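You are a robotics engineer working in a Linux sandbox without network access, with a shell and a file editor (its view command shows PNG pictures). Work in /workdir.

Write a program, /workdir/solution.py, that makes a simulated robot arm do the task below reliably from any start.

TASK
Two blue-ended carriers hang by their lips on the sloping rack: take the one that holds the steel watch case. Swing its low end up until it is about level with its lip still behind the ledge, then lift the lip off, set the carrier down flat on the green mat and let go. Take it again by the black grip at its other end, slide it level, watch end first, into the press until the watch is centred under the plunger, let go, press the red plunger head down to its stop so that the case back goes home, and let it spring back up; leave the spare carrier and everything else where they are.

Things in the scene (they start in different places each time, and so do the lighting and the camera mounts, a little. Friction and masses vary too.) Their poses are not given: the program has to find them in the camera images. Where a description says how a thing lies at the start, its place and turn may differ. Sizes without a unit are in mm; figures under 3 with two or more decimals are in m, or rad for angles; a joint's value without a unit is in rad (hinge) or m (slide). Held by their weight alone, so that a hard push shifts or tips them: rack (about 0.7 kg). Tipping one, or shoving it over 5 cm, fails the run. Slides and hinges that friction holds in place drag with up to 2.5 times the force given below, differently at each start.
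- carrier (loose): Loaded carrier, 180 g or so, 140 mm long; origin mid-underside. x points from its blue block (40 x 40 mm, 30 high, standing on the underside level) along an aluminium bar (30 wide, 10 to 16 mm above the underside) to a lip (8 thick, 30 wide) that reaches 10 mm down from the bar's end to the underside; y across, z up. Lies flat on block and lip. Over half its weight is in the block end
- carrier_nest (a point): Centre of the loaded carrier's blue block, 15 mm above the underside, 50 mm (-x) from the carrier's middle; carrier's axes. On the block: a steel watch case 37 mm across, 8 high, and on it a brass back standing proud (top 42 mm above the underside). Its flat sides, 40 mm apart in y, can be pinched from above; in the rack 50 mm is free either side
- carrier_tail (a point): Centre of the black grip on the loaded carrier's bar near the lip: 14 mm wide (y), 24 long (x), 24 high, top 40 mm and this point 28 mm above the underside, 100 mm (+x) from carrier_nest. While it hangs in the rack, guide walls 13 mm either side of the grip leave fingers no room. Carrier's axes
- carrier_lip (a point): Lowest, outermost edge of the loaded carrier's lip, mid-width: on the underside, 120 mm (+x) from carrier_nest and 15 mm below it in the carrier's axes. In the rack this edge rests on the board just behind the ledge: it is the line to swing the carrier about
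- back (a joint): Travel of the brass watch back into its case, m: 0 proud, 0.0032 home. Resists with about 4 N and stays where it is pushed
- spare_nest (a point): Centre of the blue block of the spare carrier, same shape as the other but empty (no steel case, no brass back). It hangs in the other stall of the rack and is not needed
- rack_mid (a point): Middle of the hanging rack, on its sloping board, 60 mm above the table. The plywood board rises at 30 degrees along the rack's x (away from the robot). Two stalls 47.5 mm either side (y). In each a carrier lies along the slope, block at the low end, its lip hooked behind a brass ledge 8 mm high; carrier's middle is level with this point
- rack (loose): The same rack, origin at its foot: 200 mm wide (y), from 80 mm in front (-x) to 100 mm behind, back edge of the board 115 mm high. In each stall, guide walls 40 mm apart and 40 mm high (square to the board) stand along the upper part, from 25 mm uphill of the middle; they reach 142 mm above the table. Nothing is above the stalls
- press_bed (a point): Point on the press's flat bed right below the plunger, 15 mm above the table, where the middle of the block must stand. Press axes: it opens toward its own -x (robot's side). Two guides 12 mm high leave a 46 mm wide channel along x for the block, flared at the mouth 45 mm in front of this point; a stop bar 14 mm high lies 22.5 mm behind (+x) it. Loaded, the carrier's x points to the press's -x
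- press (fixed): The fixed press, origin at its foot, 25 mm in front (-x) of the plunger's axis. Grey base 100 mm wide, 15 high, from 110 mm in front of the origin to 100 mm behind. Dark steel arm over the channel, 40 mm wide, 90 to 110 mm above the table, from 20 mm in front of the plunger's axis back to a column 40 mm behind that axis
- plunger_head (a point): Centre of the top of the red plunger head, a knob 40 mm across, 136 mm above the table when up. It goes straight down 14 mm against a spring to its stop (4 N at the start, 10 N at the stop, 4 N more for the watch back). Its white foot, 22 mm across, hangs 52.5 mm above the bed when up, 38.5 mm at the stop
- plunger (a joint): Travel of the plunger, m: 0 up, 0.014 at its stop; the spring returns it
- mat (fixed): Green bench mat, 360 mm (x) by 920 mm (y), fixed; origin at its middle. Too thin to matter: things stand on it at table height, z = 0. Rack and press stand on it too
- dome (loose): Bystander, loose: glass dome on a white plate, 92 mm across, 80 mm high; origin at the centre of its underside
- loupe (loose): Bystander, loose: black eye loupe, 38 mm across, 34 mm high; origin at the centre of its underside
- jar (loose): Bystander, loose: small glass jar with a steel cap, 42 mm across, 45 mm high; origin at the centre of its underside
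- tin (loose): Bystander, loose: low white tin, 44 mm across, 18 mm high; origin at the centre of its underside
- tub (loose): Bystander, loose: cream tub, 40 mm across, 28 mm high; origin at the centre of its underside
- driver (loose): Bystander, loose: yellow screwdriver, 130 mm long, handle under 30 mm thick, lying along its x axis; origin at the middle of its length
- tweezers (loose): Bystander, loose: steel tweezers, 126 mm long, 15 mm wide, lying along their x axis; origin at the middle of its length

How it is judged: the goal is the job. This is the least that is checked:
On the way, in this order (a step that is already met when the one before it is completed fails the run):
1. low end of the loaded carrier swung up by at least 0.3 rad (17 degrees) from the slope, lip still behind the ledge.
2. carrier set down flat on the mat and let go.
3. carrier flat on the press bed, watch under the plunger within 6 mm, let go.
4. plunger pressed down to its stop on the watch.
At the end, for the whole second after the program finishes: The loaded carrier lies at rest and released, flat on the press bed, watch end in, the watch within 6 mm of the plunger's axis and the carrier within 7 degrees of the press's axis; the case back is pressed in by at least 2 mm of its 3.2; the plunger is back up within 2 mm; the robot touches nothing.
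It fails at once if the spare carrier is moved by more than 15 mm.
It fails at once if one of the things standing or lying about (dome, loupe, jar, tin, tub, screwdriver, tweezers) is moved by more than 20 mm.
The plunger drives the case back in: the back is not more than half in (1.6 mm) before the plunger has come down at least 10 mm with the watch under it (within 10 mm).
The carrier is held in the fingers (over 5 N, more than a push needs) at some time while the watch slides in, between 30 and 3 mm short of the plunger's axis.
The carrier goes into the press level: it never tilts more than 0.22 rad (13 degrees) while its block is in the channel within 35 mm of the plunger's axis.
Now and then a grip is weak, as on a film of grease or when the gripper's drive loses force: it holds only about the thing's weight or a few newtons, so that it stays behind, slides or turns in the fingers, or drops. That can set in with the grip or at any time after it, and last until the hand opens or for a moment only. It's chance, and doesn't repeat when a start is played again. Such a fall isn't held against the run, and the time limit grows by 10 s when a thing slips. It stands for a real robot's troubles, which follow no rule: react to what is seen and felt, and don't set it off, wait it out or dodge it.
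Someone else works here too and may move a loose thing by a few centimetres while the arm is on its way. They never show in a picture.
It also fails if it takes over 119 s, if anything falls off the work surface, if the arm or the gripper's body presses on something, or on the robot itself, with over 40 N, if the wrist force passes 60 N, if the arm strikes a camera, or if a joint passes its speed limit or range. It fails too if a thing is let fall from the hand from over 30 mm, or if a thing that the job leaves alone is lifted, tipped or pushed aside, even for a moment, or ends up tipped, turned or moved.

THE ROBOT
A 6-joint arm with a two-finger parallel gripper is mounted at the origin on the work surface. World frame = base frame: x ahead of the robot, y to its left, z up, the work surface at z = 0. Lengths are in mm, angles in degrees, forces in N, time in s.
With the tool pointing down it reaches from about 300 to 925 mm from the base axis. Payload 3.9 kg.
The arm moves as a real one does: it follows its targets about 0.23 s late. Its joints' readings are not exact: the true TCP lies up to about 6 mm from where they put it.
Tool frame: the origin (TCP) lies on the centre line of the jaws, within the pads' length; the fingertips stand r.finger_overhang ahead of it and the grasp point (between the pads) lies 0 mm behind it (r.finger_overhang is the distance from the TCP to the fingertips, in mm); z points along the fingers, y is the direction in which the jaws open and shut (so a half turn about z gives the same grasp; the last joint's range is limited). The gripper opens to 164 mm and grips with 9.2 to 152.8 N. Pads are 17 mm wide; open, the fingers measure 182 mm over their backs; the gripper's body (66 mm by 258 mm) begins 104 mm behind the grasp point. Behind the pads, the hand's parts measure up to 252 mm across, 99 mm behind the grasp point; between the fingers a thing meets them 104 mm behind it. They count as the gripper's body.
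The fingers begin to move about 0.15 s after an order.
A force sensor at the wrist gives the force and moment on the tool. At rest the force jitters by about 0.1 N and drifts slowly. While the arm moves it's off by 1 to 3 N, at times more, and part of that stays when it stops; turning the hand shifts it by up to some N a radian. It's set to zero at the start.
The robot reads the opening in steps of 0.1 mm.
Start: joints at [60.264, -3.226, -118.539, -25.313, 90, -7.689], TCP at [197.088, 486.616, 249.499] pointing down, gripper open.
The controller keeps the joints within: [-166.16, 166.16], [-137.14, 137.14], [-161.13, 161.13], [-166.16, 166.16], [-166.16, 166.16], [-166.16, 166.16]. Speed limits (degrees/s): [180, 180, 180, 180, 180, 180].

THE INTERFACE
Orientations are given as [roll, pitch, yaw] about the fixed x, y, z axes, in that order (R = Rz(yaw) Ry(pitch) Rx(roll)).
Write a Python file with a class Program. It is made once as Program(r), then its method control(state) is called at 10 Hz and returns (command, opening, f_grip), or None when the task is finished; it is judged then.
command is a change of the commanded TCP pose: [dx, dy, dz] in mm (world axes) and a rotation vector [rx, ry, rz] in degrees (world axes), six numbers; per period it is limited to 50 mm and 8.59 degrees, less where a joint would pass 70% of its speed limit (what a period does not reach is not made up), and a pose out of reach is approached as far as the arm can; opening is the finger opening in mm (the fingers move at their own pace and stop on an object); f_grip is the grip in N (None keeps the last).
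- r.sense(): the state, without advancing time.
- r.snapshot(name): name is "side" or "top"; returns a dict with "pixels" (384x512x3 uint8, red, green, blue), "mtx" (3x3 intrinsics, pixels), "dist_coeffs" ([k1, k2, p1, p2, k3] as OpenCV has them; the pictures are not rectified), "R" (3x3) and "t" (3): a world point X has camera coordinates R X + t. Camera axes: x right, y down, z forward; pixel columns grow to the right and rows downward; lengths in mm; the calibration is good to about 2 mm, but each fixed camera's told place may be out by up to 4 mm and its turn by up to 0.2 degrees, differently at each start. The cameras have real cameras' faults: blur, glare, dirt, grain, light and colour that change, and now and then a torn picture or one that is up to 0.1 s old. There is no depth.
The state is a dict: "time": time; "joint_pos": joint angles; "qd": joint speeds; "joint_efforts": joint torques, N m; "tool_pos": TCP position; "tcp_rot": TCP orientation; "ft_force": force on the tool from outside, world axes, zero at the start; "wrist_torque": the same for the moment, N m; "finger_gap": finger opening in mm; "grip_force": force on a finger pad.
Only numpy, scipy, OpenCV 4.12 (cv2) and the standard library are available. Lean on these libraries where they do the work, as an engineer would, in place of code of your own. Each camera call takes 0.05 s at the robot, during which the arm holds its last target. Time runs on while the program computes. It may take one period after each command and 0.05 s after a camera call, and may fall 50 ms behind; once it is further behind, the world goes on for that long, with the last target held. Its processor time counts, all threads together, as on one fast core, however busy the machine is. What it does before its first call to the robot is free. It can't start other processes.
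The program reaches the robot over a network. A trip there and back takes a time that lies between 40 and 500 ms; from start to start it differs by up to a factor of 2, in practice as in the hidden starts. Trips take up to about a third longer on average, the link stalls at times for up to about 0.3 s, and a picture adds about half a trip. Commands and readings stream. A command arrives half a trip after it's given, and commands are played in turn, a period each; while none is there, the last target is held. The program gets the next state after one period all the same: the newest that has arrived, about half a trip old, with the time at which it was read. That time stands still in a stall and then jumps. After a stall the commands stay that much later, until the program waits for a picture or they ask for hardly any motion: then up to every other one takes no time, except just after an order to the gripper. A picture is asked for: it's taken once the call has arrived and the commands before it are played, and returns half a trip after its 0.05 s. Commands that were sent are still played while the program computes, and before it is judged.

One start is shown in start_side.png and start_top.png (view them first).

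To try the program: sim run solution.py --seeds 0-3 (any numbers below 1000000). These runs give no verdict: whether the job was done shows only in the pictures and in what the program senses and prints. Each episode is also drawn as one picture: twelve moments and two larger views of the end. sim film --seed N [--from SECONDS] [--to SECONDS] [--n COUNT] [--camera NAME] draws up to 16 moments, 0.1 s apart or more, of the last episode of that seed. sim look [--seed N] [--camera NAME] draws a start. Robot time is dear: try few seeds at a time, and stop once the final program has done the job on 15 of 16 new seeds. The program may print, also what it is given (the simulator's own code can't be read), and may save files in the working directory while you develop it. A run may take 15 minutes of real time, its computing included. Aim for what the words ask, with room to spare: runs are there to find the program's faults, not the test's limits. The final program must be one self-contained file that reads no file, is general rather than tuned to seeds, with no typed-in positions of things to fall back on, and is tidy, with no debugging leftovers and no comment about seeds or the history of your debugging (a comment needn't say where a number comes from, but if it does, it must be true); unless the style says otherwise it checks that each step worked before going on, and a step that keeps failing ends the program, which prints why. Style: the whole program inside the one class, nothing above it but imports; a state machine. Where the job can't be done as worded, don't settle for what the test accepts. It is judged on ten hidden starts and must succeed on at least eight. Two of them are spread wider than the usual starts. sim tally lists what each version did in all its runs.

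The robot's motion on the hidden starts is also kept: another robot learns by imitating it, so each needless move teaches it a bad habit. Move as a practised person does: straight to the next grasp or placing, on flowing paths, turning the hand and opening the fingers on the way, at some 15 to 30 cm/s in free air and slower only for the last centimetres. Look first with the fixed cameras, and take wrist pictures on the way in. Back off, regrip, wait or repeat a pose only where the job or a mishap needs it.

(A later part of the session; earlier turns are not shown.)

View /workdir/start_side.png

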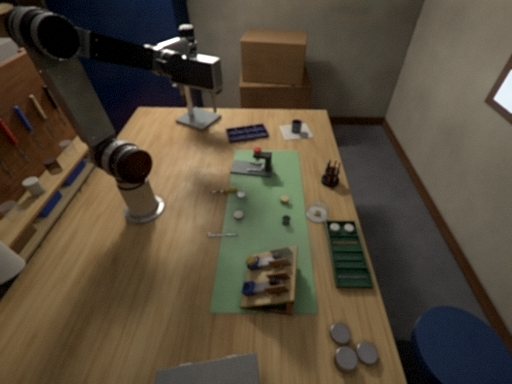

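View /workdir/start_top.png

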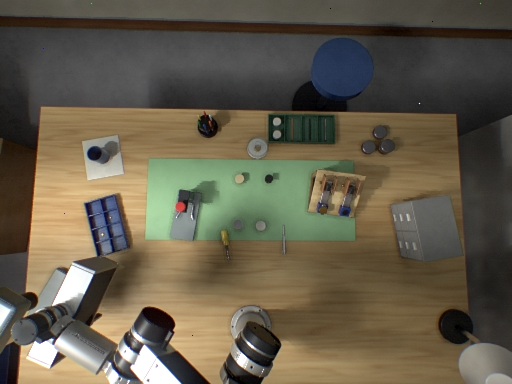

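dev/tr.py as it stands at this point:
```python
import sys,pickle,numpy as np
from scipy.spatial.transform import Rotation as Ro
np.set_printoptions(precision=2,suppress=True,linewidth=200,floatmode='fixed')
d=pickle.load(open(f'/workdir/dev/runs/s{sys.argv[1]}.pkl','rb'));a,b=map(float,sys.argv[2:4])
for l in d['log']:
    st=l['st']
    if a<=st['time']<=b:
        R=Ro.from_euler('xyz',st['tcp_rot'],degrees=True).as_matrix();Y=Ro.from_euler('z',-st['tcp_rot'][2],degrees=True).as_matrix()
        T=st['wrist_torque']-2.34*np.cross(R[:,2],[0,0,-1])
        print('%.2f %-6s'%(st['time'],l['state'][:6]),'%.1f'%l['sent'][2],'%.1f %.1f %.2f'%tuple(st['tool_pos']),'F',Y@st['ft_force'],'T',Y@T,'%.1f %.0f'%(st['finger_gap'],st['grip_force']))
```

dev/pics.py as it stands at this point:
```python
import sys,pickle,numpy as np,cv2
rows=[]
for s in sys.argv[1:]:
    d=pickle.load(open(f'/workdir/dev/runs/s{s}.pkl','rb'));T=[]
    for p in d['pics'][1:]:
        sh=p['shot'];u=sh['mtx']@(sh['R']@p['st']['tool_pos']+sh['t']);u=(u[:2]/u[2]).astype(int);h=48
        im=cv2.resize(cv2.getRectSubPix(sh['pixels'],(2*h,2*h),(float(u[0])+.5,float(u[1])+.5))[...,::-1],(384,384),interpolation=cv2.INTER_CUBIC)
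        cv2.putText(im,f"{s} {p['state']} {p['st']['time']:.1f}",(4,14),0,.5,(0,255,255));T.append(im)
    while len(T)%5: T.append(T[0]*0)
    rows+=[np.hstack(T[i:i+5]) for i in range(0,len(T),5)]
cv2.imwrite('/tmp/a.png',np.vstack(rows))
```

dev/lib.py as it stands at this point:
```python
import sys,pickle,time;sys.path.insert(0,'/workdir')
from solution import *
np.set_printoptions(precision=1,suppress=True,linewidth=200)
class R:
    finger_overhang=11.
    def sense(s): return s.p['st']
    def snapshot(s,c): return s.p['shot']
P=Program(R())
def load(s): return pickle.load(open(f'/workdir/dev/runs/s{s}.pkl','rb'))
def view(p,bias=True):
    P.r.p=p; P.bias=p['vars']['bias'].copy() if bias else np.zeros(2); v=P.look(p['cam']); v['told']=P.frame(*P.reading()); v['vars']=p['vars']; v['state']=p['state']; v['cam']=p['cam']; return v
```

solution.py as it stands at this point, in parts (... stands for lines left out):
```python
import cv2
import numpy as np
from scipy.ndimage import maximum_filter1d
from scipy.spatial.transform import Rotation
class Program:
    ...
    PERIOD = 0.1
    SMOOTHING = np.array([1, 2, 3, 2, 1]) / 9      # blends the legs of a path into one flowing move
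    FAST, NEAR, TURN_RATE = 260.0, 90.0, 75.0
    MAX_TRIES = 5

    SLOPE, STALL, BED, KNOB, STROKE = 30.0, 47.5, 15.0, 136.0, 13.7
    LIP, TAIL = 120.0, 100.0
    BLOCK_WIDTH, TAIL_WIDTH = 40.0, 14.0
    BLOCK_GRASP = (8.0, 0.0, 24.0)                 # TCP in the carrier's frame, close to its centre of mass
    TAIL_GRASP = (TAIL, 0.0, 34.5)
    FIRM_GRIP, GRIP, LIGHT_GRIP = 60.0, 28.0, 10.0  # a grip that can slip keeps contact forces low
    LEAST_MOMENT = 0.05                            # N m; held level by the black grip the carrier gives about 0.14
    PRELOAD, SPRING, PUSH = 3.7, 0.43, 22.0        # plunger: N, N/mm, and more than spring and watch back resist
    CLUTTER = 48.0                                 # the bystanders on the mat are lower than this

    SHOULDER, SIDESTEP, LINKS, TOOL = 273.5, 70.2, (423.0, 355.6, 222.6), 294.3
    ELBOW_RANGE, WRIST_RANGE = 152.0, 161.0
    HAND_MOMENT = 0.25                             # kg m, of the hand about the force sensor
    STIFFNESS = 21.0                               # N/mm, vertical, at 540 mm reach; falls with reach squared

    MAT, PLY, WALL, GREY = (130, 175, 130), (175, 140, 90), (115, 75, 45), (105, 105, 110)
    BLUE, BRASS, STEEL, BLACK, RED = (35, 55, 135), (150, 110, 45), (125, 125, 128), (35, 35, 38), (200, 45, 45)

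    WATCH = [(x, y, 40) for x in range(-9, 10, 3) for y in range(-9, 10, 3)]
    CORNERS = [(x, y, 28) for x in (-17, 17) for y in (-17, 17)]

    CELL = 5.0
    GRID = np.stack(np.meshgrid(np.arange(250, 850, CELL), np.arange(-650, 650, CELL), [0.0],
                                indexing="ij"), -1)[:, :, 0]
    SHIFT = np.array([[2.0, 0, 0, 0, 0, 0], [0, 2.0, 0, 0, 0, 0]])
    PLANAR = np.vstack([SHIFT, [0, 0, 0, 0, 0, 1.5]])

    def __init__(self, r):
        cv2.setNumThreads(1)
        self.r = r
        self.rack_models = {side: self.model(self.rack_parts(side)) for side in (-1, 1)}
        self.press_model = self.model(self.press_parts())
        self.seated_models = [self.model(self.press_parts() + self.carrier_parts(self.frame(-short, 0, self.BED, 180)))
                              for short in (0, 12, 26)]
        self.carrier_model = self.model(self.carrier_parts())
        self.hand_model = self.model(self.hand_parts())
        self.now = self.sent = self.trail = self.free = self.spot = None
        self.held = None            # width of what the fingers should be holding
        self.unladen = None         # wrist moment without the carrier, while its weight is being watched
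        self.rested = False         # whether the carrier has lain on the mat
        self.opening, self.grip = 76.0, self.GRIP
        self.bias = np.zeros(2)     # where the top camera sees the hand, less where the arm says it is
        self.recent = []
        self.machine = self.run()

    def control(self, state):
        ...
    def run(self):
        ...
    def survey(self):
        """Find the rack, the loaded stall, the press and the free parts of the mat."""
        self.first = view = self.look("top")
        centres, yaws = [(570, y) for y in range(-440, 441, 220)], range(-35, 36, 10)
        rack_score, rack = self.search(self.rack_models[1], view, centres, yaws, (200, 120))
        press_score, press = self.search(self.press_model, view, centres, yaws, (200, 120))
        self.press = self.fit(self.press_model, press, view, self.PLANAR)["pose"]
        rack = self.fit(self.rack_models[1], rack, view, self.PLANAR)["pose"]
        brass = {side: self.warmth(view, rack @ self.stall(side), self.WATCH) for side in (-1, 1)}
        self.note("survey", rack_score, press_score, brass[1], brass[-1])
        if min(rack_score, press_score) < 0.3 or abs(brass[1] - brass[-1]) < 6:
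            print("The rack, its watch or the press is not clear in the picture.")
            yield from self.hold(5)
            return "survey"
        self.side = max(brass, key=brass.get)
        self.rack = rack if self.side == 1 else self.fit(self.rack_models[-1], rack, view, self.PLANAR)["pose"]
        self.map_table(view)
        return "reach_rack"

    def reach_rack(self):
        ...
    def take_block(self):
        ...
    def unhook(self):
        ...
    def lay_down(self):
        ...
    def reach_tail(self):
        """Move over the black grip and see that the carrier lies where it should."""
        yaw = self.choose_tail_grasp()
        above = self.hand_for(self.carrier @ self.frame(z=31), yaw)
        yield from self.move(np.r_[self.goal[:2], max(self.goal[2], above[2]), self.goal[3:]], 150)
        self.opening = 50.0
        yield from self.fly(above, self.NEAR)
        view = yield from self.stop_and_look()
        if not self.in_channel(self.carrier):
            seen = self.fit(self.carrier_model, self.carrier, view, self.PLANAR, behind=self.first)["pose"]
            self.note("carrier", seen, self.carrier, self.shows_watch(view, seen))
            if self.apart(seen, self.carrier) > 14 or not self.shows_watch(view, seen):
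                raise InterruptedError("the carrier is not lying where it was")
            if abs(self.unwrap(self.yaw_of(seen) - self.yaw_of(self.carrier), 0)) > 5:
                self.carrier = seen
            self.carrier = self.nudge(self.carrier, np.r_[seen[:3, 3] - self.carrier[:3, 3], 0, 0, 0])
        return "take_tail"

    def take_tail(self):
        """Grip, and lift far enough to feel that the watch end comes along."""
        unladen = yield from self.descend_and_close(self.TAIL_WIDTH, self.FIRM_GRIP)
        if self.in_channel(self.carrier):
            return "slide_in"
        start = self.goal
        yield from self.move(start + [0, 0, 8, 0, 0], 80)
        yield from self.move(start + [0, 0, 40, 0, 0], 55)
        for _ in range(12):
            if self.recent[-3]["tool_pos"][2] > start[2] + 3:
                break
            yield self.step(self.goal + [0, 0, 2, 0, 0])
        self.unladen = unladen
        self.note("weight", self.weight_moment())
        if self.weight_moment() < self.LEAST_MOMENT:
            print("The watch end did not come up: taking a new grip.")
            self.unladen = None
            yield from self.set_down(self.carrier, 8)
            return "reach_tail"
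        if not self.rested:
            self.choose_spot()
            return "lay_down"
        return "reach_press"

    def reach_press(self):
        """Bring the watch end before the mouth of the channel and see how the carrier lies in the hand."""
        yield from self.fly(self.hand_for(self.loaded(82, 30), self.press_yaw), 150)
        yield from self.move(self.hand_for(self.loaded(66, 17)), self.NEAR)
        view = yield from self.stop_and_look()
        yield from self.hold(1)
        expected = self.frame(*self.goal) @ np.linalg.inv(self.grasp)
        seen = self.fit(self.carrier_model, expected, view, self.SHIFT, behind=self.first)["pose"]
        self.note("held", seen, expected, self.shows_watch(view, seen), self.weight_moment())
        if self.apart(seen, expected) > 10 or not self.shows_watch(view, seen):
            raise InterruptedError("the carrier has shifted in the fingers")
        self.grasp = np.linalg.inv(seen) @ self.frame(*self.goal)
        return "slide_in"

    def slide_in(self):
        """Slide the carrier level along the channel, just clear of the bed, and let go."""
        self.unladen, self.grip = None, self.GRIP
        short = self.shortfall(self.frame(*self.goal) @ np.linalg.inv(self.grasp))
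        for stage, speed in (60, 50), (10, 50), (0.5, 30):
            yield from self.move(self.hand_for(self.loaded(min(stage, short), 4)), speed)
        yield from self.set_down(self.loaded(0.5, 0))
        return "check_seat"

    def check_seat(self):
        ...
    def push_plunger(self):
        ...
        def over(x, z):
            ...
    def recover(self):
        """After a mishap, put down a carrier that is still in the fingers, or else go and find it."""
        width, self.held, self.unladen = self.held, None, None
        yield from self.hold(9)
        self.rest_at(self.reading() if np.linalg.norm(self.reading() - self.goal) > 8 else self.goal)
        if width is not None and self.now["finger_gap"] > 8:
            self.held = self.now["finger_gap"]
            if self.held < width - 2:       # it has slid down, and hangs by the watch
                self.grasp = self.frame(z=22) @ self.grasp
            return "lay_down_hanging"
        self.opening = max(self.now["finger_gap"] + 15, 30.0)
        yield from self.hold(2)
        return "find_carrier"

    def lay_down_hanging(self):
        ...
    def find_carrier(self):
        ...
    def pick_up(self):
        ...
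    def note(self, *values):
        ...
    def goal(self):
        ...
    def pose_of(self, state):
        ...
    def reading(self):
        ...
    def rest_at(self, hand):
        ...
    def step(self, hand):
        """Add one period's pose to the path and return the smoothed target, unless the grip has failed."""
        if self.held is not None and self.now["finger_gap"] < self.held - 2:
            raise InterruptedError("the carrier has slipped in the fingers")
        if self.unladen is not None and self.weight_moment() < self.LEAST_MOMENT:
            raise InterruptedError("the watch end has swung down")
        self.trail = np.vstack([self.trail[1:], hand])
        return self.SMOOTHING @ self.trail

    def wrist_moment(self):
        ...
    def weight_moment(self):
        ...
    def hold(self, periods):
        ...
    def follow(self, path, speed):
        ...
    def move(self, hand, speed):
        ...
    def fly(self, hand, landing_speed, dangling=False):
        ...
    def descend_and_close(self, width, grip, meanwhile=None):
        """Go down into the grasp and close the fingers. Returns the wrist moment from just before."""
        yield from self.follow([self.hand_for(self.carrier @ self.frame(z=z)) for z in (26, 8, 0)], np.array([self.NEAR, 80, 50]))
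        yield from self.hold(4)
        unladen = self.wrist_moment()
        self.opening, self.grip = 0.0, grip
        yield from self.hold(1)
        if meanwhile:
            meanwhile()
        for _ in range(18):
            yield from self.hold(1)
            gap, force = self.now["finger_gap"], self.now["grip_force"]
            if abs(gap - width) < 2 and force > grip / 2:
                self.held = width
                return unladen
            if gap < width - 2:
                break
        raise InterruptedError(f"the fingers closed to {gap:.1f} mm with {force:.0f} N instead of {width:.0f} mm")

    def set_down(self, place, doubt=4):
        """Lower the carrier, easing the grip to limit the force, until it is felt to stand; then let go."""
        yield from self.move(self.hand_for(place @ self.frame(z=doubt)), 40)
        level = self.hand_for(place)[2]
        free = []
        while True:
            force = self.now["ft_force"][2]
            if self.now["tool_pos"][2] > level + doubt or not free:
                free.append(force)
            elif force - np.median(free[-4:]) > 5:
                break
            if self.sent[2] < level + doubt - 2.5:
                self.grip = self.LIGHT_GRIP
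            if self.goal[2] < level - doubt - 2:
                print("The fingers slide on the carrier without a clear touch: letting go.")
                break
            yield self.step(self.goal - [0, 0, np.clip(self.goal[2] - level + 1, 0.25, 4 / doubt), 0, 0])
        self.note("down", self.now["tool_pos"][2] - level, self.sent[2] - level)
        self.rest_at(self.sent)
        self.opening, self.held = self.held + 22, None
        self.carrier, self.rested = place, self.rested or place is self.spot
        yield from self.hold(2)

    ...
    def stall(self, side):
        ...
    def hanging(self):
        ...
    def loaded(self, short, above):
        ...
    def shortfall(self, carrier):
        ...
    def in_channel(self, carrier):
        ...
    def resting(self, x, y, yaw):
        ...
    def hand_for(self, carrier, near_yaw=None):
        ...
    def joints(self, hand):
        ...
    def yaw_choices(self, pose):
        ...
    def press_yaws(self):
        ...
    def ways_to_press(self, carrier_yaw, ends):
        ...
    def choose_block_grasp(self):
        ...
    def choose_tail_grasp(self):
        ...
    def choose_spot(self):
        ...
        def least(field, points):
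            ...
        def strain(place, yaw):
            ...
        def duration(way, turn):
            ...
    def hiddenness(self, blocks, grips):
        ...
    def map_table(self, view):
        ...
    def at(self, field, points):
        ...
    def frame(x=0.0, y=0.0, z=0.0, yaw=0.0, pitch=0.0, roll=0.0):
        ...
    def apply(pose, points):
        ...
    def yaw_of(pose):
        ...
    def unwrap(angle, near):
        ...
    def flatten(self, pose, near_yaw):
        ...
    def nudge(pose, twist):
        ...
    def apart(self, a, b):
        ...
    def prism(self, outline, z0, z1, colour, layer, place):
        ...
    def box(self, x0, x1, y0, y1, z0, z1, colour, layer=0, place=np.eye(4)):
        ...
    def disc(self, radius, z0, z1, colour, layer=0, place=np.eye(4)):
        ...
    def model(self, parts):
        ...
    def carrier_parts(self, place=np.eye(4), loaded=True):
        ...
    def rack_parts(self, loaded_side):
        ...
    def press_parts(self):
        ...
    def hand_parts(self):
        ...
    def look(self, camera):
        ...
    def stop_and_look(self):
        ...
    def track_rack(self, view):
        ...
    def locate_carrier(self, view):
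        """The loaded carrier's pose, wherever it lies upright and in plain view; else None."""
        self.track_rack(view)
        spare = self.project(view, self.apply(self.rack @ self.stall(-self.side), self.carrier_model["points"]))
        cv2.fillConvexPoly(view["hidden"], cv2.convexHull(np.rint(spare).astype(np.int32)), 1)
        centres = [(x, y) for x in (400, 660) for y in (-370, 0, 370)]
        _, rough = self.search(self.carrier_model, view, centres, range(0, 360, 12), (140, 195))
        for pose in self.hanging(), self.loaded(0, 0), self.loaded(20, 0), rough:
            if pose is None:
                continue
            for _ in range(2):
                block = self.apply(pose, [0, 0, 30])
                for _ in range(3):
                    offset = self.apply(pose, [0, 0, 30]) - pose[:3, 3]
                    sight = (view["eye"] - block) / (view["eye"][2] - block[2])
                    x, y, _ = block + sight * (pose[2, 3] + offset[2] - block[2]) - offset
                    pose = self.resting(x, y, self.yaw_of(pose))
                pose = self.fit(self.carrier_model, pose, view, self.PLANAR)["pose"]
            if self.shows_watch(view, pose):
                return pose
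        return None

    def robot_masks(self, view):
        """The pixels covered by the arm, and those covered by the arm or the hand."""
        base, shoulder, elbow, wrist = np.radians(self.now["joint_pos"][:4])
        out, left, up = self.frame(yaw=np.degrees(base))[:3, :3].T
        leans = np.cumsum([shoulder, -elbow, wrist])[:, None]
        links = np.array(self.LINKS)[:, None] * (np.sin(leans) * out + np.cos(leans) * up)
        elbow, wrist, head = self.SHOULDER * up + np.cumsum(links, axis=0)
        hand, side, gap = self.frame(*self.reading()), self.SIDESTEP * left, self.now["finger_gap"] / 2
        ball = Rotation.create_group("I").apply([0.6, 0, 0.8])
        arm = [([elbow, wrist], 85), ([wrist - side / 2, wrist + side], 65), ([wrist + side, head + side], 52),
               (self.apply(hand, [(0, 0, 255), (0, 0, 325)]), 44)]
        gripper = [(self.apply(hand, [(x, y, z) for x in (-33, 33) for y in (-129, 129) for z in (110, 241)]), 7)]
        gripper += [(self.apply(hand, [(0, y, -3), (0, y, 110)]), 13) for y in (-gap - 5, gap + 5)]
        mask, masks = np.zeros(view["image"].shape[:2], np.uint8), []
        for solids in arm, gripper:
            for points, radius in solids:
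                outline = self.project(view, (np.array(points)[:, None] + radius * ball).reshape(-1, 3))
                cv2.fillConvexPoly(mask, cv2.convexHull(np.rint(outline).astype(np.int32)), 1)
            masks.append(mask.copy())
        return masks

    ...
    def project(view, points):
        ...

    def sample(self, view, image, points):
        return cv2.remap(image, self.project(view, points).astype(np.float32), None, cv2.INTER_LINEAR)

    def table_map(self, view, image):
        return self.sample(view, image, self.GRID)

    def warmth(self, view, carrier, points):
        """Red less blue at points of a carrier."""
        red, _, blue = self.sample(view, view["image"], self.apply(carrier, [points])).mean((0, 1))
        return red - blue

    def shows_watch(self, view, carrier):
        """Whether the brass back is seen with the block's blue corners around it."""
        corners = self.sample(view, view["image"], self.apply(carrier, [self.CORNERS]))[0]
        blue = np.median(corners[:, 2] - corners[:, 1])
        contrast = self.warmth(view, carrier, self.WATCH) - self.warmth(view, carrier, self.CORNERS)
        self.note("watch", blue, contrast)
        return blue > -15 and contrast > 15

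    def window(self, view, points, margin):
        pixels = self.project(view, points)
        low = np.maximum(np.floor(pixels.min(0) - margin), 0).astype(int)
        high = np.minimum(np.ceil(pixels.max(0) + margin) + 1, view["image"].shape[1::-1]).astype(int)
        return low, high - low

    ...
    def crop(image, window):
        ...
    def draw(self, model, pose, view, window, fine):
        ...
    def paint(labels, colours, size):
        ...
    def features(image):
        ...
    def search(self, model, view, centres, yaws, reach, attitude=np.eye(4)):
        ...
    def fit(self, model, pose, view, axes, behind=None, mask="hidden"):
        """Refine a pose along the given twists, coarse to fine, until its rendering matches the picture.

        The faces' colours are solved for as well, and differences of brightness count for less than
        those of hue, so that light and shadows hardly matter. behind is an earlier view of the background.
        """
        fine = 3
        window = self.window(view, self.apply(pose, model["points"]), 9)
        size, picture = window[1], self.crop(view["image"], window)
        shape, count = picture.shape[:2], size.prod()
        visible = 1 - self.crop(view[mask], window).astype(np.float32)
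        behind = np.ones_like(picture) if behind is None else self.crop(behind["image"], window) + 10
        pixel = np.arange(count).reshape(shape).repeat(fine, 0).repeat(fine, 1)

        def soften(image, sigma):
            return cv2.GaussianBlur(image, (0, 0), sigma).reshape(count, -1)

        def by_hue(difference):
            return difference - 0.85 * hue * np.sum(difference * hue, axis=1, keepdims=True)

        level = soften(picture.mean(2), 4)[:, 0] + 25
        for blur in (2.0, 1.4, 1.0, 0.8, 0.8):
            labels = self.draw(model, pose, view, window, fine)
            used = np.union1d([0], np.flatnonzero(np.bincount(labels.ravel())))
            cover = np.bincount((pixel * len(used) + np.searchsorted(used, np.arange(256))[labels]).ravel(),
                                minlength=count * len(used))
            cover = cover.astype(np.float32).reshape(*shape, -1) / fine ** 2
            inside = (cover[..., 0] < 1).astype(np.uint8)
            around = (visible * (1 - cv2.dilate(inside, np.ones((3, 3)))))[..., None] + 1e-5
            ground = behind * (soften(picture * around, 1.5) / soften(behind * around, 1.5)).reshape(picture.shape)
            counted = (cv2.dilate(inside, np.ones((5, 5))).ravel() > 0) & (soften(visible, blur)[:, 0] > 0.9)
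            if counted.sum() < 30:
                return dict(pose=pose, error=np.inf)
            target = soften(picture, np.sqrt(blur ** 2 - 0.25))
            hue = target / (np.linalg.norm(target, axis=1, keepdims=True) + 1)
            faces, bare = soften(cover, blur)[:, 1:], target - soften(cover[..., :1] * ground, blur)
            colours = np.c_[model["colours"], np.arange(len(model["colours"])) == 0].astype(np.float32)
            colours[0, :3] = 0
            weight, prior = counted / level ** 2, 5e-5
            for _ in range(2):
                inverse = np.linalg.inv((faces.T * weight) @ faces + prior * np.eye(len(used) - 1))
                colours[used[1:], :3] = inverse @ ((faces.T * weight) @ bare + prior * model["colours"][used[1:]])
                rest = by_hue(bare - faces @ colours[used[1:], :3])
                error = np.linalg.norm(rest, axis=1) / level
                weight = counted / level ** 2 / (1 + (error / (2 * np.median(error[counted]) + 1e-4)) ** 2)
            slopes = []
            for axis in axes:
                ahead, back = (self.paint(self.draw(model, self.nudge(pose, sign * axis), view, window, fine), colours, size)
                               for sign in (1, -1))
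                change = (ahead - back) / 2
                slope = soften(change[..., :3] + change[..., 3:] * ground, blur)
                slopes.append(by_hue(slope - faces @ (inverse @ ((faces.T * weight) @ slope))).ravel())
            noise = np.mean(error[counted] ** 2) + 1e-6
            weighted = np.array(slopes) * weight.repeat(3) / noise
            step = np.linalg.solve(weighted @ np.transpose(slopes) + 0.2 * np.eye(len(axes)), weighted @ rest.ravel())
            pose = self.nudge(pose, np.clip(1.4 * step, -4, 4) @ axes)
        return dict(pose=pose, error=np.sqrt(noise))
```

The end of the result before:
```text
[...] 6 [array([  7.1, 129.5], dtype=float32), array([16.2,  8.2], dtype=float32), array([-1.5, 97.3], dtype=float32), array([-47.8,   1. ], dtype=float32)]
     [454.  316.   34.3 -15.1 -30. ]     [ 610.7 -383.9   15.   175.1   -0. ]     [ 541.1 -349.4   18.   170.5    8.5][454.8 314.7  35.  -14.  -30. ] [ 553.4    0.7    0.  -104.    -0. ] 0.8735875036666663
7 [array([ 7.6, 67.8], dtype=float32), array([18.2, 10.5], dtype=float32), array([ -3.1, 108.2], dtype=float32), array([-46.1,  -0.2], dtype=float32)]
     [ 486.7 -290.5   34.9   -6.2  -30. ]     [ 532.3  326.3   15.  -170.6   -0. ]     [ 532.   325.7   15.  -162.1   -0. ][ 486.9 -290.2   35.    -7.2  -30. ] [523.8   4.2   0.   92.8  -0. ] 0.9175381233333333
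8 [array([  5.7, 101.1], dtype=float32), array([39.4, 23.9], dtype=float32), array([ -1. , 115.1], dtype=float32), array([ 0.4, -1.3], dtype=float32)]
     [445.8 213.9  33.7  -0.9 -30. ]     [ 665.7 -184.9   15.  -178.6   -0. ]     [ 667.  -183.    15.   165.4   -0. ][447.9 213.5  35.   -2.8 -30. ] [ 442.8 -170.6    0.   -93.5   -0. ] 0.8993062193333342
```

```bash
cd /workdir/dev; python3 tr.py 6 15.3 22.9 | cut -c1-110; python3 pics.py 6 7 2
```

View /tmp/a.png

```text
15.30 take_t 34.0 531.7 -95.4 58.30 F [ 1.55 -0.26  0.64] T [ 0.01 -0.06  0.04] 50.0 0
15.32 take_t 34.0 531.8 -95.5 57.00 F [ 1.21 -0.34  0.42] T [ 0.02 -0.05  0.03] 50.0 0
15.43 take_t 34.0 532.5 -95.7 51.20 F [0.58 0.11 0.09] T [ 0.02 -0.03  0.02] 50.0 0
15.62 take_t 34.0 533.0 -95.9 40.87 F [ 1.01 -0.20 -0.39] T [ 0.01 -0.05  0.03] 50.0 0
15.73 take_t 34.0 533.1 -96.0 37.22 F [ 0.59 -0.26 -0.02] T [ 0.01 -0.04  0.03] 50.0 0
15.83 take_t 34.0 533.2 -96.0 35.67 F [ 1.20 -0.06 -0.28] T [ 0.04 -0.06  0.04] 49.0 0
15.94 take_t 34.0 533.3 -96.0 35.03 F [ 1.11 -0.21 -0.06] T [ 0.03 -0.05  0.03] 36.2 0
16.02 take_t 34.0 533.3 -96.0 34.77 F [ 1.19 -0.10 -0.04] T [ 0.03 -0.05  0.04] 25.3 0
16.11 reach_ 35.3 533.3 -96.0 34.67 F [0.10 0.96 0.16] T [ 0.47  0.09 -0.14] 13.7 60
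16.23 reach_ 40.9 533.4 -96.0 34.65 F [ 1.46 -0.74  2.07] T [-0.11 -0.13  0.01] 13.7 60
16.33 reach_ 53.1 533.4 -96.0 34.61 F [ 1.09 -0.33  1.62] T [ 0.04 -0.04  0.04] 13.8 37
16.39 reach_ 69.3 533.4 -96.0 34.63 F [ 1.18 -0.59  2.25] T [-0.04 -0.03  0.03] 13.8 35
16.49 reach_ 83.7 533.4 -96.0 34.61 F [ 1.14 -0.83  3.02] T [-0.10 -0.05  0.04] 13.8 35
16.63 reach_ 91.5 533.4 -96.0 34.60 F [ 1.20 -0.97  3.57] T [-0.15 -0.06  0.04] 13.8 35
16.73 reach_ 94.0 533.4 -95.9 34.56 F [ 1.27 -0.88  3.65] T [-0.12 -0.07  0.04] 13.8 35
16.82 reach_ 94.0 533.4 -96.0 34.59 F [ 1.22 -0.81  3.67] T [-0.12 -0.08  0.05] 13.8 35
16.94 reach_ 94.0 532.9 -95.8 34.70 F [ 1.14  0.36 -0.99] T [ 0.16 -0.05  0.00] 13.8 35
17.04 reach_ 94.0 531.6 -95.8 37.21 F [ 1.62 -0.47 -2.92] T [0.04 0.03 0.04] 13.8 35
17.05 reach_ 94.0 531.6 -95.8 37.63 F [ 1.42 -0.62 -2.56] T [0.03 0.04 0.02] 13.8 35
17.19 reach_ 94.0 530.8 -98.4 50.42 F [ 0.59 -0.46 -3.10] T [-0.01 -0.09  0.05] 13.6 60
17.31 reach_ 94.0 528.4 -104.4 65.53 F [-0.54 -0.63 -2.01] T [ 0.02 -0.07  0.04] 13.6 60
17.43 reach_ 94.0 523.5 -115.7 79.35 F [-0.74 -0.84 -1.87] T [-0.00 -0.07  0.05] 13.6 60
17.52 reach_ 92.3 518.0 -129.2 87.54 F [ 0.33  1.58 -1.35] T [ 0.06 -0.17  0.04] 13.6 60
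17.59 reach_ 88.3 513.9 -138.8 90.85 F [ 0.36  0.89 -1.54] T [ 0.03 -0.14  0.04] 13.6 60
17.69 reach_ 81.1 506.1 -154.9 93.02 F [ 0.18 -1.17 -3.72] T [ 0.00 -0.16  0.04] 13.6 60
17.83 reach_ 74.2 493.8 -180.4 94.11 F [ 0.69 -0.25 -2.09] T [ 0.03 -0.18  0.03] 13.6 60
17.94 reach_ 68.9 484.0 -200.9 94.37 F [ 1.57  0.71 -2.68] T [ 0.02 -0.19  0.03] 13.6 60
18.04 reach_ 66.7 474.9 -220.0 94.43 F [ 0.54  0.56 -2.12] T [ 0.02 -0.20  0.03] 13.6 60
18.11 reach_ 66.0 468.7 -232.7 94.45 F [ 1.59  1.83 -2.72] T [ 0.04 -0.20  0.04] 13.6 60
18.21 reach_ 66.0 458.9 -251.5 94.29 F [ 1.41  0.50 -2.52] T [ 0.01 -0.23  0.03] 13.6 60
18.35 reach_ 66.0 446.1 -277.5 93.56 F [ 2.28  1.59 -1.58] T [ 0.13 -0.24  0.02] 13.6 60
18.43 slide_ 65.5 439.6 -290.9 91.76 F [ 1.37  1.53 -1.82] T [ 0.18 -0.28 -0.01] 13.6 60
19.29 slide_ 64.1 439.5 -322.9 66.62 F [ 0.83  0.18 -2.15] T [ 0.01 -0.16  0.03] 13.6 60
19.38 slide_ 61.2 439.6 -322.8 66.54 F [ 0.63  0.25 -2.14] T [ 0.03 -0.17  0.01] 13.6 60
19.53 slide_ 57.8 439.8 -322.8 66.50 F [ 0.77  0.35 -2.08] T [ 0.03 -0.18  0.02] 13.6 60
19.63 slide_ 54.9 439.8 -322.8 66.48 F [ 0.75  0.25 -1.99] T [ 0.03 -0.16  0.02] 13.6 60
19.73 slide_ 53.5 439.7 -322.8 66.46 F [ 0.65  0.35 -2.04] T [ 0.01 -0.18  0.02] 13.6 60
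19.81 slide_ 53.0 439.8 -322.8 66.42 F [ 0.71  0.41 -2.03] T [ 0.04 -0.17  0.01] 13.6 60
19.91 slide_ 53.0 439.9 -322.8 66.22 F [ 0.70  0.18 -1.98] T [ 0.02 -0.19  0.01] 13.6 60
20.02 slide_ 53.0 440.3 -322.9 65.39 F [ 0.98  0.17 -1.53] T [ 0.02 -0.19  0.02] 13.6 60
20.12 slide_ 53.0 441.1 -323.0 63.65 F [ 0.99  0.24 -1.70] T [ 0.01 -0.19  0.02] 13.6 60
20.15 slide_ 53.0 441.3 -323.0 63.06 F [ 1.03 -0.11 -1.48] T [ 0.02 -0.20  0.02] 13.6 60
20.15 slide_ 53.0 441.3 -323.0 63.06 F [ 1.03 -0.11 -1.48] T [ 0.02 -0.20  0.02] 13.6 60
20.30 slide_ 53.0 443.6 -323.5 59.61 F [1.91 0.81 1.19] T [ 0.00 -0.05  0.03] 13.6 60
20.52 slide_ 53.0 450.6 -325.3 56.01 F [3.29 0.78 7.55] T [-0.02  0.25  0.03] 13.6 60
20.62 slide_ 53.0 453.6 -326.0 55.36 F [3.23 0.79 7.55] T [-0.01  0.33  0.01] 13.6 60
20.73 slide_ 53.0 456.3 -326.7 55.07 F [3.56 0.46 7.22] T [-0.02  0.22  0.02] 13.6 60
20.83 slide_ 53.0 459.7 -327.5 54.90 F [3.33 0.72 7.75] T [-0.02  0.25  0.02] 13.6 60
20.88 slide_ 52.9 461.8 -327.9 54.88 F [3.26 0.72 7.38] T [-0.02  0.26  0.01] 13.6 60
20.98 slide_ 52.6 466.3 -328.9 54.89 F [3.84 0.28 7.32] T [-0.01  0.28  0.02] 13.6 60
21.12 slide_ 51.9 472.6 -330.3 54.89 F [2.68 1.11 7.35] T [-0.02  0.30  0.01] 13.6 60
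21.19 slide_ 51.0 476.3 -331.1 54.92 F [3.24 0.76 6.72] T [-0.01  0.29  0.02] 13.6 60
21.29 slide_ 50.0 481.1 -332.1 54.94 F [3.07 0.07 6.76] T [-0.01  0.30  0.01] 13.6 60
21.39 slide_ 49.1 485.9 -333.1 54.91 F [ 2.66 -0.07  7.48] T [-0.02  0.30  0.02] 13.6 60
21.49 slide_ 48.4 490.4 -334.1 54.92 F [3.31 0.40 7.32] T [-0.02  0.28  0.03] 13.6 60
21.62 slide_ 47.9 495.9 -335.3 54.92 F [2.97 0.59 7.36] T [-0.03  0.32  0.02] 13.6 60
21.70 slide_ 47.6 498.5 -335.9 54.93 F [ 3.12 -0.03  7.57] T [-0.02  0.32  0.01] 13.6 60
21.79 slide_ 47.4 501.1 -336.4 54.88 F [2.75 0.43 7.61] T [0.00 0.33 0.03] 13.6 60
21.92 slide_ 47.2 503.5 -336.9 54.59 F [3.07 0.07 6.99] T [0.02 0.29 0.03] 13.6 60
22.02 slide_ 47.0 504.4 -337.1 54.07 F [2.83 0.40 6.85] T [0.03 0.29 0.02] 13.6 60
22.12 slide_ 46.8 504.3 -336.7 52.50 F [1.21 1.28 0.31] T [ 0.23  0.18 -0.04] 13.9 10
22.23 slide_ 46.6 504.1 -336.3 51.05 F [1.61 0.85 0.48] T [ 0.13 -0.02 -0.04] 13.9 10
22.32 slide_ 46.4 504.3 -336.5 50.31 F [ 4.35 -0.38  5.69] T [-0.18 -0.59  0.01] 13.9 10
22.39 slide_ 46.4 504.6 -336.8 50.32 F [ 9.28 -1.59 12.73] T [-0.55 -2.18  0.06] 13.9 10
22.42 slide_ 46.4 504.6 -336.9 50.32 F [ 9.96 -1.81 14.54] T [-0.68 -2.31  0.06] 13.9 10
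22.52 slide_ 46.4 504.7 -337.3 50.21 F [13.01 -3.15 19.75] T [-0.99 -3.20  0.06] 13.9 10
22.71 push_p 48.2 505.0 -337.6 49.91 F [12.10 -3.79 20.34] T [-1.10 -2.92  0.10] 13.9 10
```

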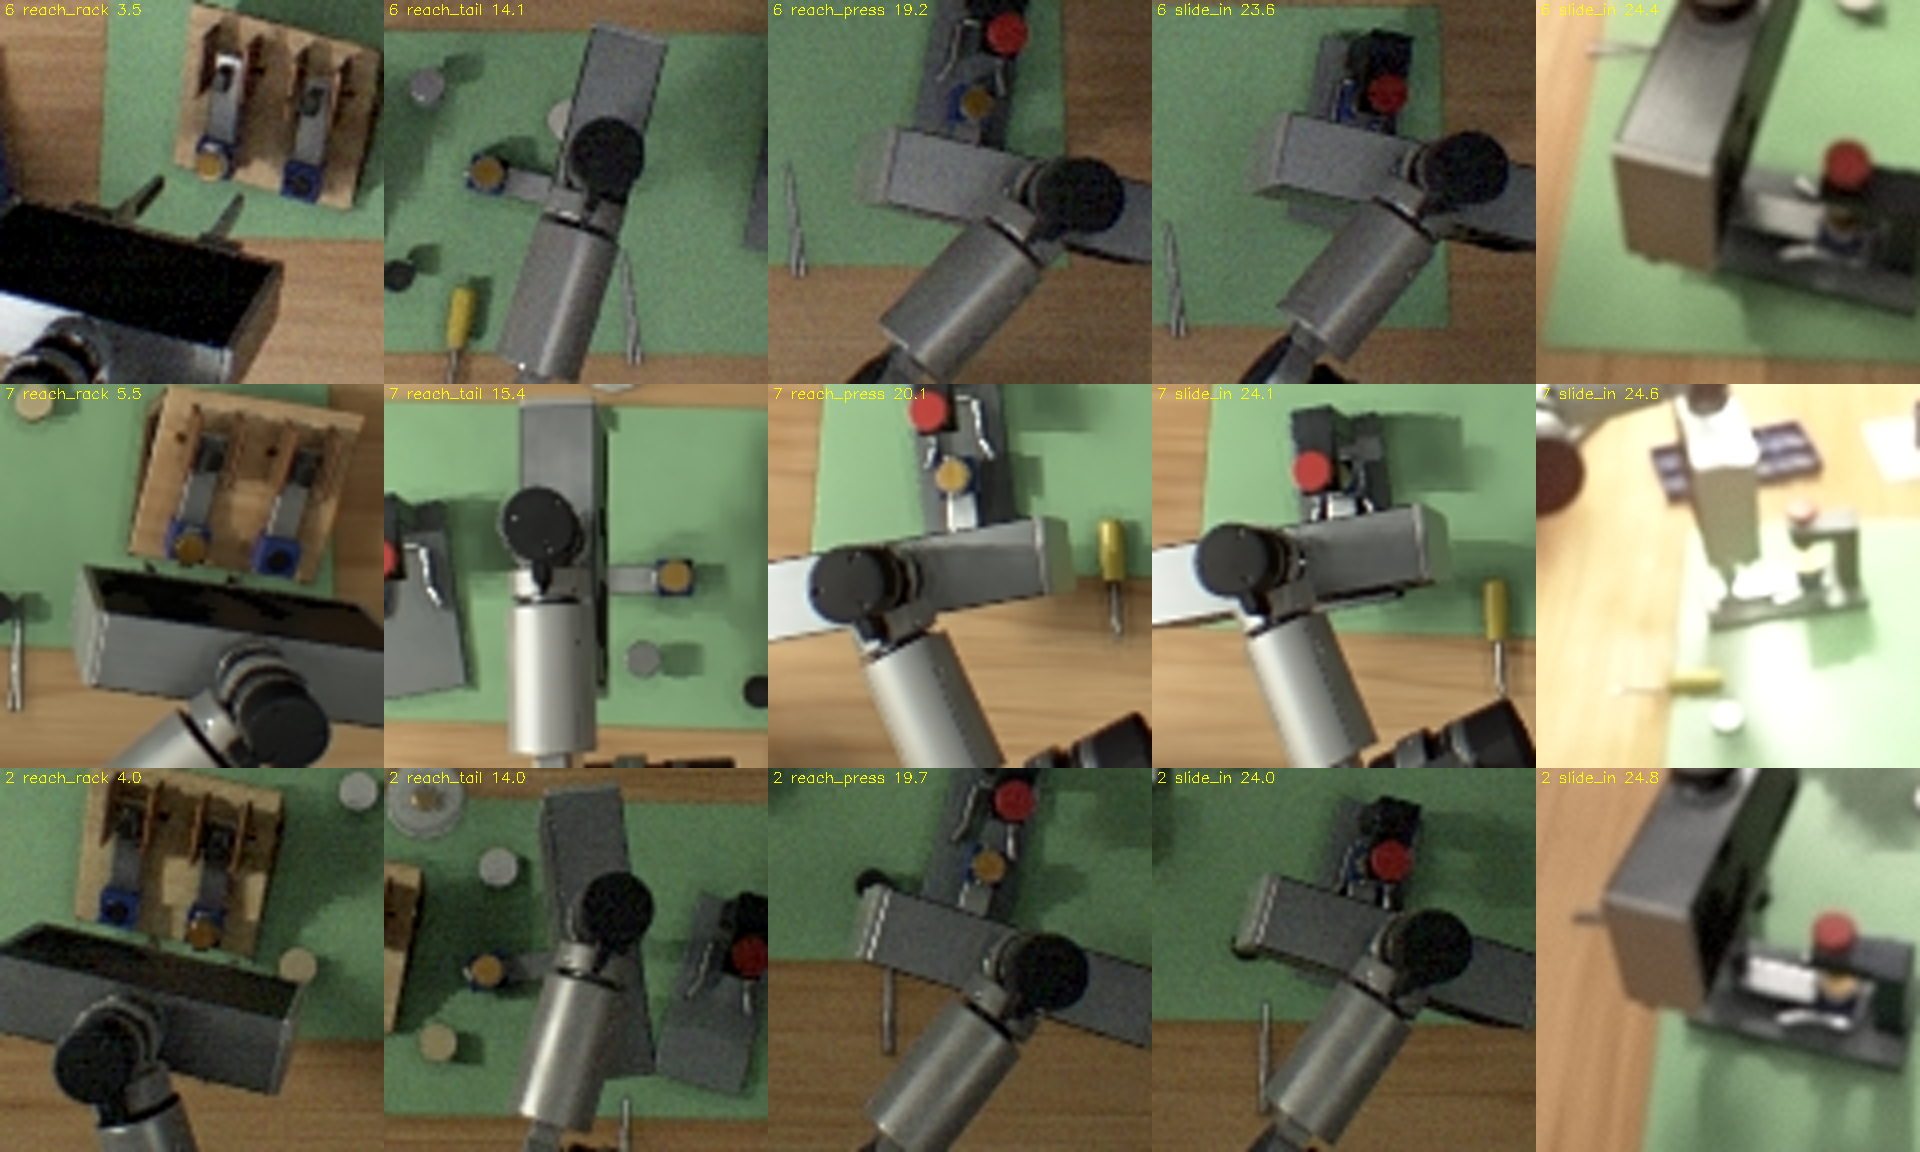

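```bash
cd /workdir; python3 - <<'E'
s=open('solution.py').read()
def rep(a,b):
    global s
    assert a in s,a
    s=s.replace(a,b)
def between(a,b,new):
    global s
    i=s.index(a);j=s.index(b,i); s=s[:i]+new+s[j:]
rep("60.0, 28.0, 10.0","60.0, 18.0, 10.0")
between("    def warmth(","    def window(",'''    def brassiness(self, view, carrier):
        """Red less blue where a carrier's watch back would be."""
        patch = [[(x, y, 40) for x in range(-9, 10, 3)] for y in range(-9, 10, 3)]
        red, _, blue = self.sample(view, view["image"], self.apply(carrier, patch)).mean((0, 1))
        return red - blue

    def see_carrier(self, view, pose, axes, behind=None):
        """The carrier's pose refined from a guess, or None if no brass back on a blue block is seen there."""
        found = self.fit(self.carrier_model, pose, view, axes, behind)
        faces = [np.all(self.carrier_model["colours"] == colour, axis=1).argmax() for colour in (self.BLUE, self.BRASS)]
        block, back = np.log(np.maximum(found["colours"][faces], 0) + 15)
        blue, brass = block[2] - block[:2].mean(), min(back[:2] - back[2]) - max(0, back[0] - back[1] - 0.45)
        self.note("watch", blue, brass, found["areas"][faces])
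        return found["pose"] if min(found["areas"][faces]) > 8 and min(blue, brass) > -0.02 and blue + brass > 0.25 else None

''')
between("    WATCH = [","    CELL = 5.0","")
rep("self.warmth(view, rack @ self.stall(side), self.WATCH)","self.brassiness(view, rack @ self.stall(side))")
rep('''                return dict(pose=pose, error=np.inf)''','''                return dict(pose=pose, error=np.inf, colours=model["colours"], areas=areas)''')
rep('''        level = soften(picture.mean(2), 4)[:, 0] + 25
''','''        level = soften(picture.mean(2), 4)[:, 0] + 25
        areas = np.zeros(len(model["colours"]))
''')
rep('''        return dict(pose=pose, error=np.sqrt(noise))''','''        areas[used[1:]] = counted @ faces
        return dict(pose=pose, error=np.sqrt(noise), colours=colours[:, :3], areas=areas)''')
rep('''self.fit(self.carrier_model, self.carrier, view, self.PLANAR, behind=self.first)["pose"]
            self.note("carrier", seen, self.carrier, self.shows_watch(view, seen))
            if self.apart(seen, self.carrier) > 14 or not self.shows_watch(view, seen):''','''self.see_carrier(view, self.carrier, self.PLANAR, self.first)
            self.note("carrier", seen, self.carrier)
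            if seen is None or self.apart(seen, self.carrier) > 16:''')
rep('''self.fit(self.carrier_model, expected, view, self.SHIFT, behind=self.first)["pose"]
        self.note("held", seen, expected, self.shows_watch(view, seen), self.weight_moment())
        if self.apart(seen, expected) > 10 or not self.shows_watch(view, seen):''','''self.see_carrier(view, expected, self.SHIFT, self.first)
        self.note("held", seen, expected, self.weight_moment())
        if seen is None or self.apart(seen, expected) > 10:''')
between("        _, rough = self.search(self.carrier_model","    def robot_masks(",'''        _, rough = self.search(self.carrier_model, view, centres, range(0, 360, 12), (140, 195))
        for pose in self.hanging(), rough, self.loaded(35, 0):
            for _ in range(3):
                if pose is not None:
                    pose = self.see_carrier(view, self.grounded(view, pose), self.PLANAR)
            if pose is not None:
                return pose
        return None

    def grounded(self, view, carrier):
        """The resting pose whose block is seen in the same direction as the given carrier's."""
        block = self.apply(carrier, [0, 0, 30])
        sight = (view["eye"] - block) / (view["eye"][2] - block[2])
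        for _ in range(3):
            top = self.apply(carrier, [0, 0, 30])
            x, y, _ = carrier[:3, 3] + block + sight * (top[2] - block[2]) - top
            carrier = self.resting(x, y, self.yaw_of(carrier))
        return carrier

''')
# grip watch
rep('''        self.rested = False ''','''        self.firm = None            # pad force that the grip should keep, while that is being watched
        self.rested = False ''')
rep('''        if self.unladen is not None and''','''        if self.firm is not None and self.now["grip_force"] < 0.8 * self.firm:
            raise InterruptedError("the grip has weakened")
        if self.unladen is not None and''')
rep('''                self.held = width
                return unladen''','''                self.held, self.firm = width, force
                return unladen''')
rep("force > grip / 2","force > 0.85 * grip")
rep("self.unladen, self.grip = None, self.GRIP","self.unladen, self.firm, self.grip = None, None, self.GRIP")
rep("width, self.held, self.unladen = self.held, None, None","width, self.held, self.unladen, self.firm = self.held, None, None, None")
rep('''        yield from self.move(self.hand_for(place @ self.frame(z=doubt)), 40)
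''','''        self.unladen = self.firm = None
        yield from self.move(self.hand_for(place @ self.frame(z=doubt)), 40)
''')
rep("np.clip(self.goal[2] - level + 1, 0.25, 4 / doubt)","np.clip(self.goal[2] - level + 0.3, 0.2, 4 / doubt)")
between("        start = self.goal\n","        if not self.rested:",'''        start = self.goal
        try:
            yield from self.follow([start + [0, 0, 8, 0, 0], start + [0, 0, 40, 0, 0]], np.array([80, 55]))
            while self.recent[-4]["tool_pos"][2] < start[2] + 2 and self.goal[2] < start[2] + 60:
                yield self.step(self.goal + [0, 0, 2, 0, 0])
            self.unladen = unladen
            self.note("weight", self.weight_moment())
            yield from self.hold(1)
        except InterruptedError as mishap:
            print(f"{self.now['time']:.1f} s, take_tail: {mishap}; taking a new grip")
            if self.now["finger_gap"] < self.TAIL_WIDTH - 2:
                raise
            yield from self.set_down(self.carrier, 8)
            return "reach_tail"
''')
open('solution.py','w').write(s)
E
OPENBLAS_NUM_THREADS=1 python3 - <<'E'
import sys; sys.path.insert(0,'dev')
from lib import *
np.set_printoptions(precision=2)
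for s in range(9):
    D=load(s);d=D['pics'];v=[view(p) for p in d]; out=[]
    print(s,'dips',[(round(l['st']['time'],1),round(l['st']['grip_force'])) for l in D['log'] if l['state'] in('unhook','lay_down','reach_press') and round(l['st']['grip_force']) not in(45,60,10)])
    P.note=lambda *a: out.append(np.r_[a[1],a[2],a[3].min()]) if a[0]=='watch' else None
    P.first=v[0]
    for k in('rack','press'): setattr(P,k,d[1]['vars'][k])
    P.side=int(d[1]['vars']['side'])
    r=[P.see_carrier(v[0],P.hanging(),P.PLANAR),P.see_carrier(v[2],d[3]['vars']['carrier'],P.PLANAR,v[0]),P.see_carrier(v[3],P.loaded(66,17),P.SHIFT,v[0]),P.see_carrier(v[0],P.rack@P.stall(-P.side),P.PLANAR),P.see_carrier(v[3],d[3]['vars']['carrier'],P.PLANAR,v[0]),P.see_carrier(v[0],P.loaded(0,0),P.PLANAR)]
    print('  ',[int(x is not None) for x in r],*out); t=time.process_time()
    for i in (0,2,3):
        c=P.locate_carrier(v[i]); print('    ',None if c is None else P.flatten(c,0).round(),end='')
    print(' true',P.flatten(P.hanging(),0).round(),P.flatten(d[3]['vars']['carrier'],0).round(),P.flatten(P.loaded(66,0),0).round())
E
```

```text
0 dips []
   [1, 1, 1, 0, 1, 0] [ 0.26  0.33 15.67] [ 0.19  0.33 24.32] [ 0.45  0.54 21.55] [ 0.53 -0.09 15.44] [ 0.3   0.09 21.89] [ 0.21  0.03 19.67]
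     [535. 345.  35. -14. -30.]The rack has been moved.
     [537. 338.  35.  -2. -29.]     [537. 340.  34.  -4. -30.] true [539. 332.  35. -18. -30.] [561. -30.   0. -84.  -0.] [ 529. -378.   15. -173.   -0.]
1 dips []
   [1, 1, 1, 0, 1, 0] [ 0.81  0.56 15.67] [ 0.37  0.46 23.55] [ 0.54  0.36 24.44] [ 0.88 -0.51 15.44] [ 0.32  0.12 21.44] [ 0.22  0.01 21.11]
     [ 455. -267.   35.   12.  -30.]     [484.  66.   0.  92.  -0.]     [ 436.  421.   18. -148.    8.] true [ 454. -268.   35.   13.  -30.] [484.  66.   0.  93.  -0.] [428. 409.  15. 177.  -0.]
2 dips [(6.3, 44), (6.5, 44), (6.5, 44), (6.6, 44), (6.7, 44), (6.8, 44), (6.9, 44), (7.0, 44), (7.1, 44), (7.2, 44), (7.3, 44), (7.4, 44), (7.5, 44), (7.7, 44), (7.8, 44), (7.8, 44), (7.9, 44), (7.9, 44), (8.0, 44), (8.3, 44), (8.3, 44), (8.4, 44), (8.5, 44), (8.7, 44), (8.8, 44), (8.9, 44), (9.0, 44), (9.1, 44), (9.1, 44), (9.2, 44), (9.3, 44), (9.4, 44), (9.5, 44), (9.6, 44), (9.7, 44), (9.8, 44), (9.9, 44), (10.1, 44), (10.2, 44), (10.2, 44), (10.3, 44), (10.4, 44), (10.5, 44), (10.6, 44), (10.7, 44), (10.8, 44), (10.9, 44), (11.0, 44), (11.1, 44), (11.2, 44)]
   [1, 1, 1, 0, 0, 0] [ 0.42  0.95 16.44] [ 0.91  0.6  22.99] [ 0.45  0.59 22.89] [ 0.83 -0.46 16.  ] [ 0.06  0.05 25.22] [ 0.01 -0.5  19.33]
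     [490. 168.  34.  -8. -30.]     [521.  17.   0. -80.  -0.]     [ 473. -242.   18.  165.    9.] true [491. 167.  35. -12. -30.] [521.  18.   0. -82.  -0.] [ 466. -233.   15.  164.   -0.]
3 dips [(8.2, 44), (9.4, 44)]
   [1, 1, 1, 0, 0, 0] [ 0.63  0.73 14.55] [ 0.39  0.54 25.66] [ 0.41  0.52 21.11] [ 0.93 -0.44 15.89] [ 0.07  0.06 25.44] [ 0.06 -0.06 19.55]
     [ 425. -199.   35.    3.  -30.]     [522.   5.   0.  84.  -0.]     [408. 160.   0. -75.  -0.] true [ 424. -199.   35.    2.  -30.] [522.   5.   0.  82.  -0.] [603. 225.  15. 169.  -0.]
4 dips [(6.8, 44), (6.9, 44), (7.0, 44), (7.0, 44), (7.1, 44), (7.3, 44), (7.4, 44), (7.5, 44), (7.6, 44), (7.7, 44), (7.8, 44), (7.9, 44), (8.0, 44), (8.1, 44), (8.2, 44), (8.3, 44), (8.4, 44), (8.5, 44), (8.6, 44), (8.9, 44), (9.0, 44), (9.1, 44), (9.2, 44), (9.3, 44), (9.4, 44), (9.6, 44), (9.7, 44), (9.7, 44), (9.8, 44), (9.9, 44), (10.0, 44), (10.2, 44), (10.2, 44), (10.3, 44), (10.4, 44), (10.5, 44), (10.6, 44), (10.7, 44), (10.8, 44), (10.9, 44), (11.0, 44), (11.1, 44), (11.2, 44), (11.2, 44), (11.3, 44), (11.5, 44), (11.6, 44)]
   [1, 1, 1, 0, 1, 0] [ 0.3   0.73 15.89] [ 0.41  0.62 19.44] [ 0.5   0.6  15.79] [ 0.53 -0.14 15.78] [ 0.3   0.1  19.89] [-0.03 -0.43 19.11]
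     [599. 146.  35. -13. -30.]     [ 621.  -15.    0. -101.   -0.]     [ 556. -209.   18.  177.    9.] true [599. 145.  35. -13. -30.] [ 621.  -15.    0. -103.   -0.] [ 547. -204.   15.  168.   -0.]
5 dips []
   [1, 1, 1, 0, 1, 0] [ 0.54  0.41 16.55] [ 0.47  0.5  22.  ] [ 0.46  0.52 20.55] [ 0.66 -0.26 16.33] [ 0.32  0.14 21.89] [ 0.2 -0.  21. ]
     [529. 244.  35. -10. -30.]     [530. 239.  36. -15. -30.]     [530. 239.  36. -14. -30.] true [528. 242.  35. -12. -30.] [541. -21.   0. -92.  -0.] [ 446. -334.   15.  176.   -0.]
6 dips [(16.3, 37), (16.4, 35), (16.5, 35), (16.6, 35), (16.7, 35), (16.8, 35), (16.9, 35), (17.0, 35), (17.1, 35)]
   [1, 1, 1, 0, 0, 0] [ 0.48  0.5  14.11] [ 0.53  0.64 23.33] [ 0.54  0.69 20.91] [ 0.83 -0.26 14.55] [ 0.1   0.08 22.44] [ 0.01 -0.45 19.78]
     [454. 316.  34. -15. -30.]     [461. 317.  38. -16. -30.]     [461. 321.  38. -18. -30.] true [455. 315.  35. -14. -30.] [ 553.    1.    0. -104.   -0.] [ 533. -344.   15.  168.   -0.]
7 dips []
   [1, 1, 1, 0, 1, 0] [ 0.66  0.73 16.89] [ 0.39  0.59 25.77] [ 0.42  0.51 22.11] [ 0.9  -0.42 17.33] [ 0.26  0.11 24.55] [ 0.21 -0.13 19.89]
     [ 487. -291.   35.   -6.  -30.]     [524.   4.   0.  94.  -0.]     None true [ 487. -290.   35.   -7.  -30.] [524.   4.   0.  93.  -0.] [ 457.  288.   15. -168.   -0.]
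8 dips [(6.0, 44), (6.2, 43), (6.2, 43), (6.3, 43), (6.5, 43), (6.5, 43), (6.6, 43), (6.8, 43), (6.8, 43), (6.9, 43), (7.0, 43), (7.1, 43), (7.2, 43), (7.2, 43), (7.4, 43), (7.5, 43), (7.6, 43), (7.7, 43), (7.8, 43), (7.9, 43), (8.0, 43), (8.1, 43), (8.2, 43), (8.3, 43), (8.4, 43), (8.5, 43), (8.6, 43), (8.7, 43), (8.8, 43), (8.9, 43), (9.0, 43), (9.1, 43), (9.2, 43), (9.3, 43), (9.4, 43), (9.5, 43), (9.6, 43), (9.7, 43), (9.8, 43), (9.9, 43), (10.0, 43), (10.1, 43), (10.2, 43), (10.3, 43), (10.4, 43), (10.5, 43), (10.6, 43), (10.6, 43), (10.7, 43), (10.9, 43), (11.0, 43), (11.0, 43), (11.2, 43), (11.3, 43), (11.4, 43), (11.7, 9), (11.8, 9)]
   [1, 1, 1, 0, 0, 0] [ 0.47  1.22 16.44] [ 0.79  0.88 22.89] [ 1.15  0.89 13.5 ] [ 1.33 -0.74 14.66] [0.93 0.73 0.  ] [-0.18 -1.08 19.33]
     [446. 214.  34.  -1. -30.]     [ 443. -171.    0.  -91.   -0.]     [ 588. -172.   18.  111.    9.] true [448. 214.  35.  -3. -30.] [ 443. -171.    0.  -93.   -0.] [ 584. -160.   15.  171.   -0.]
```

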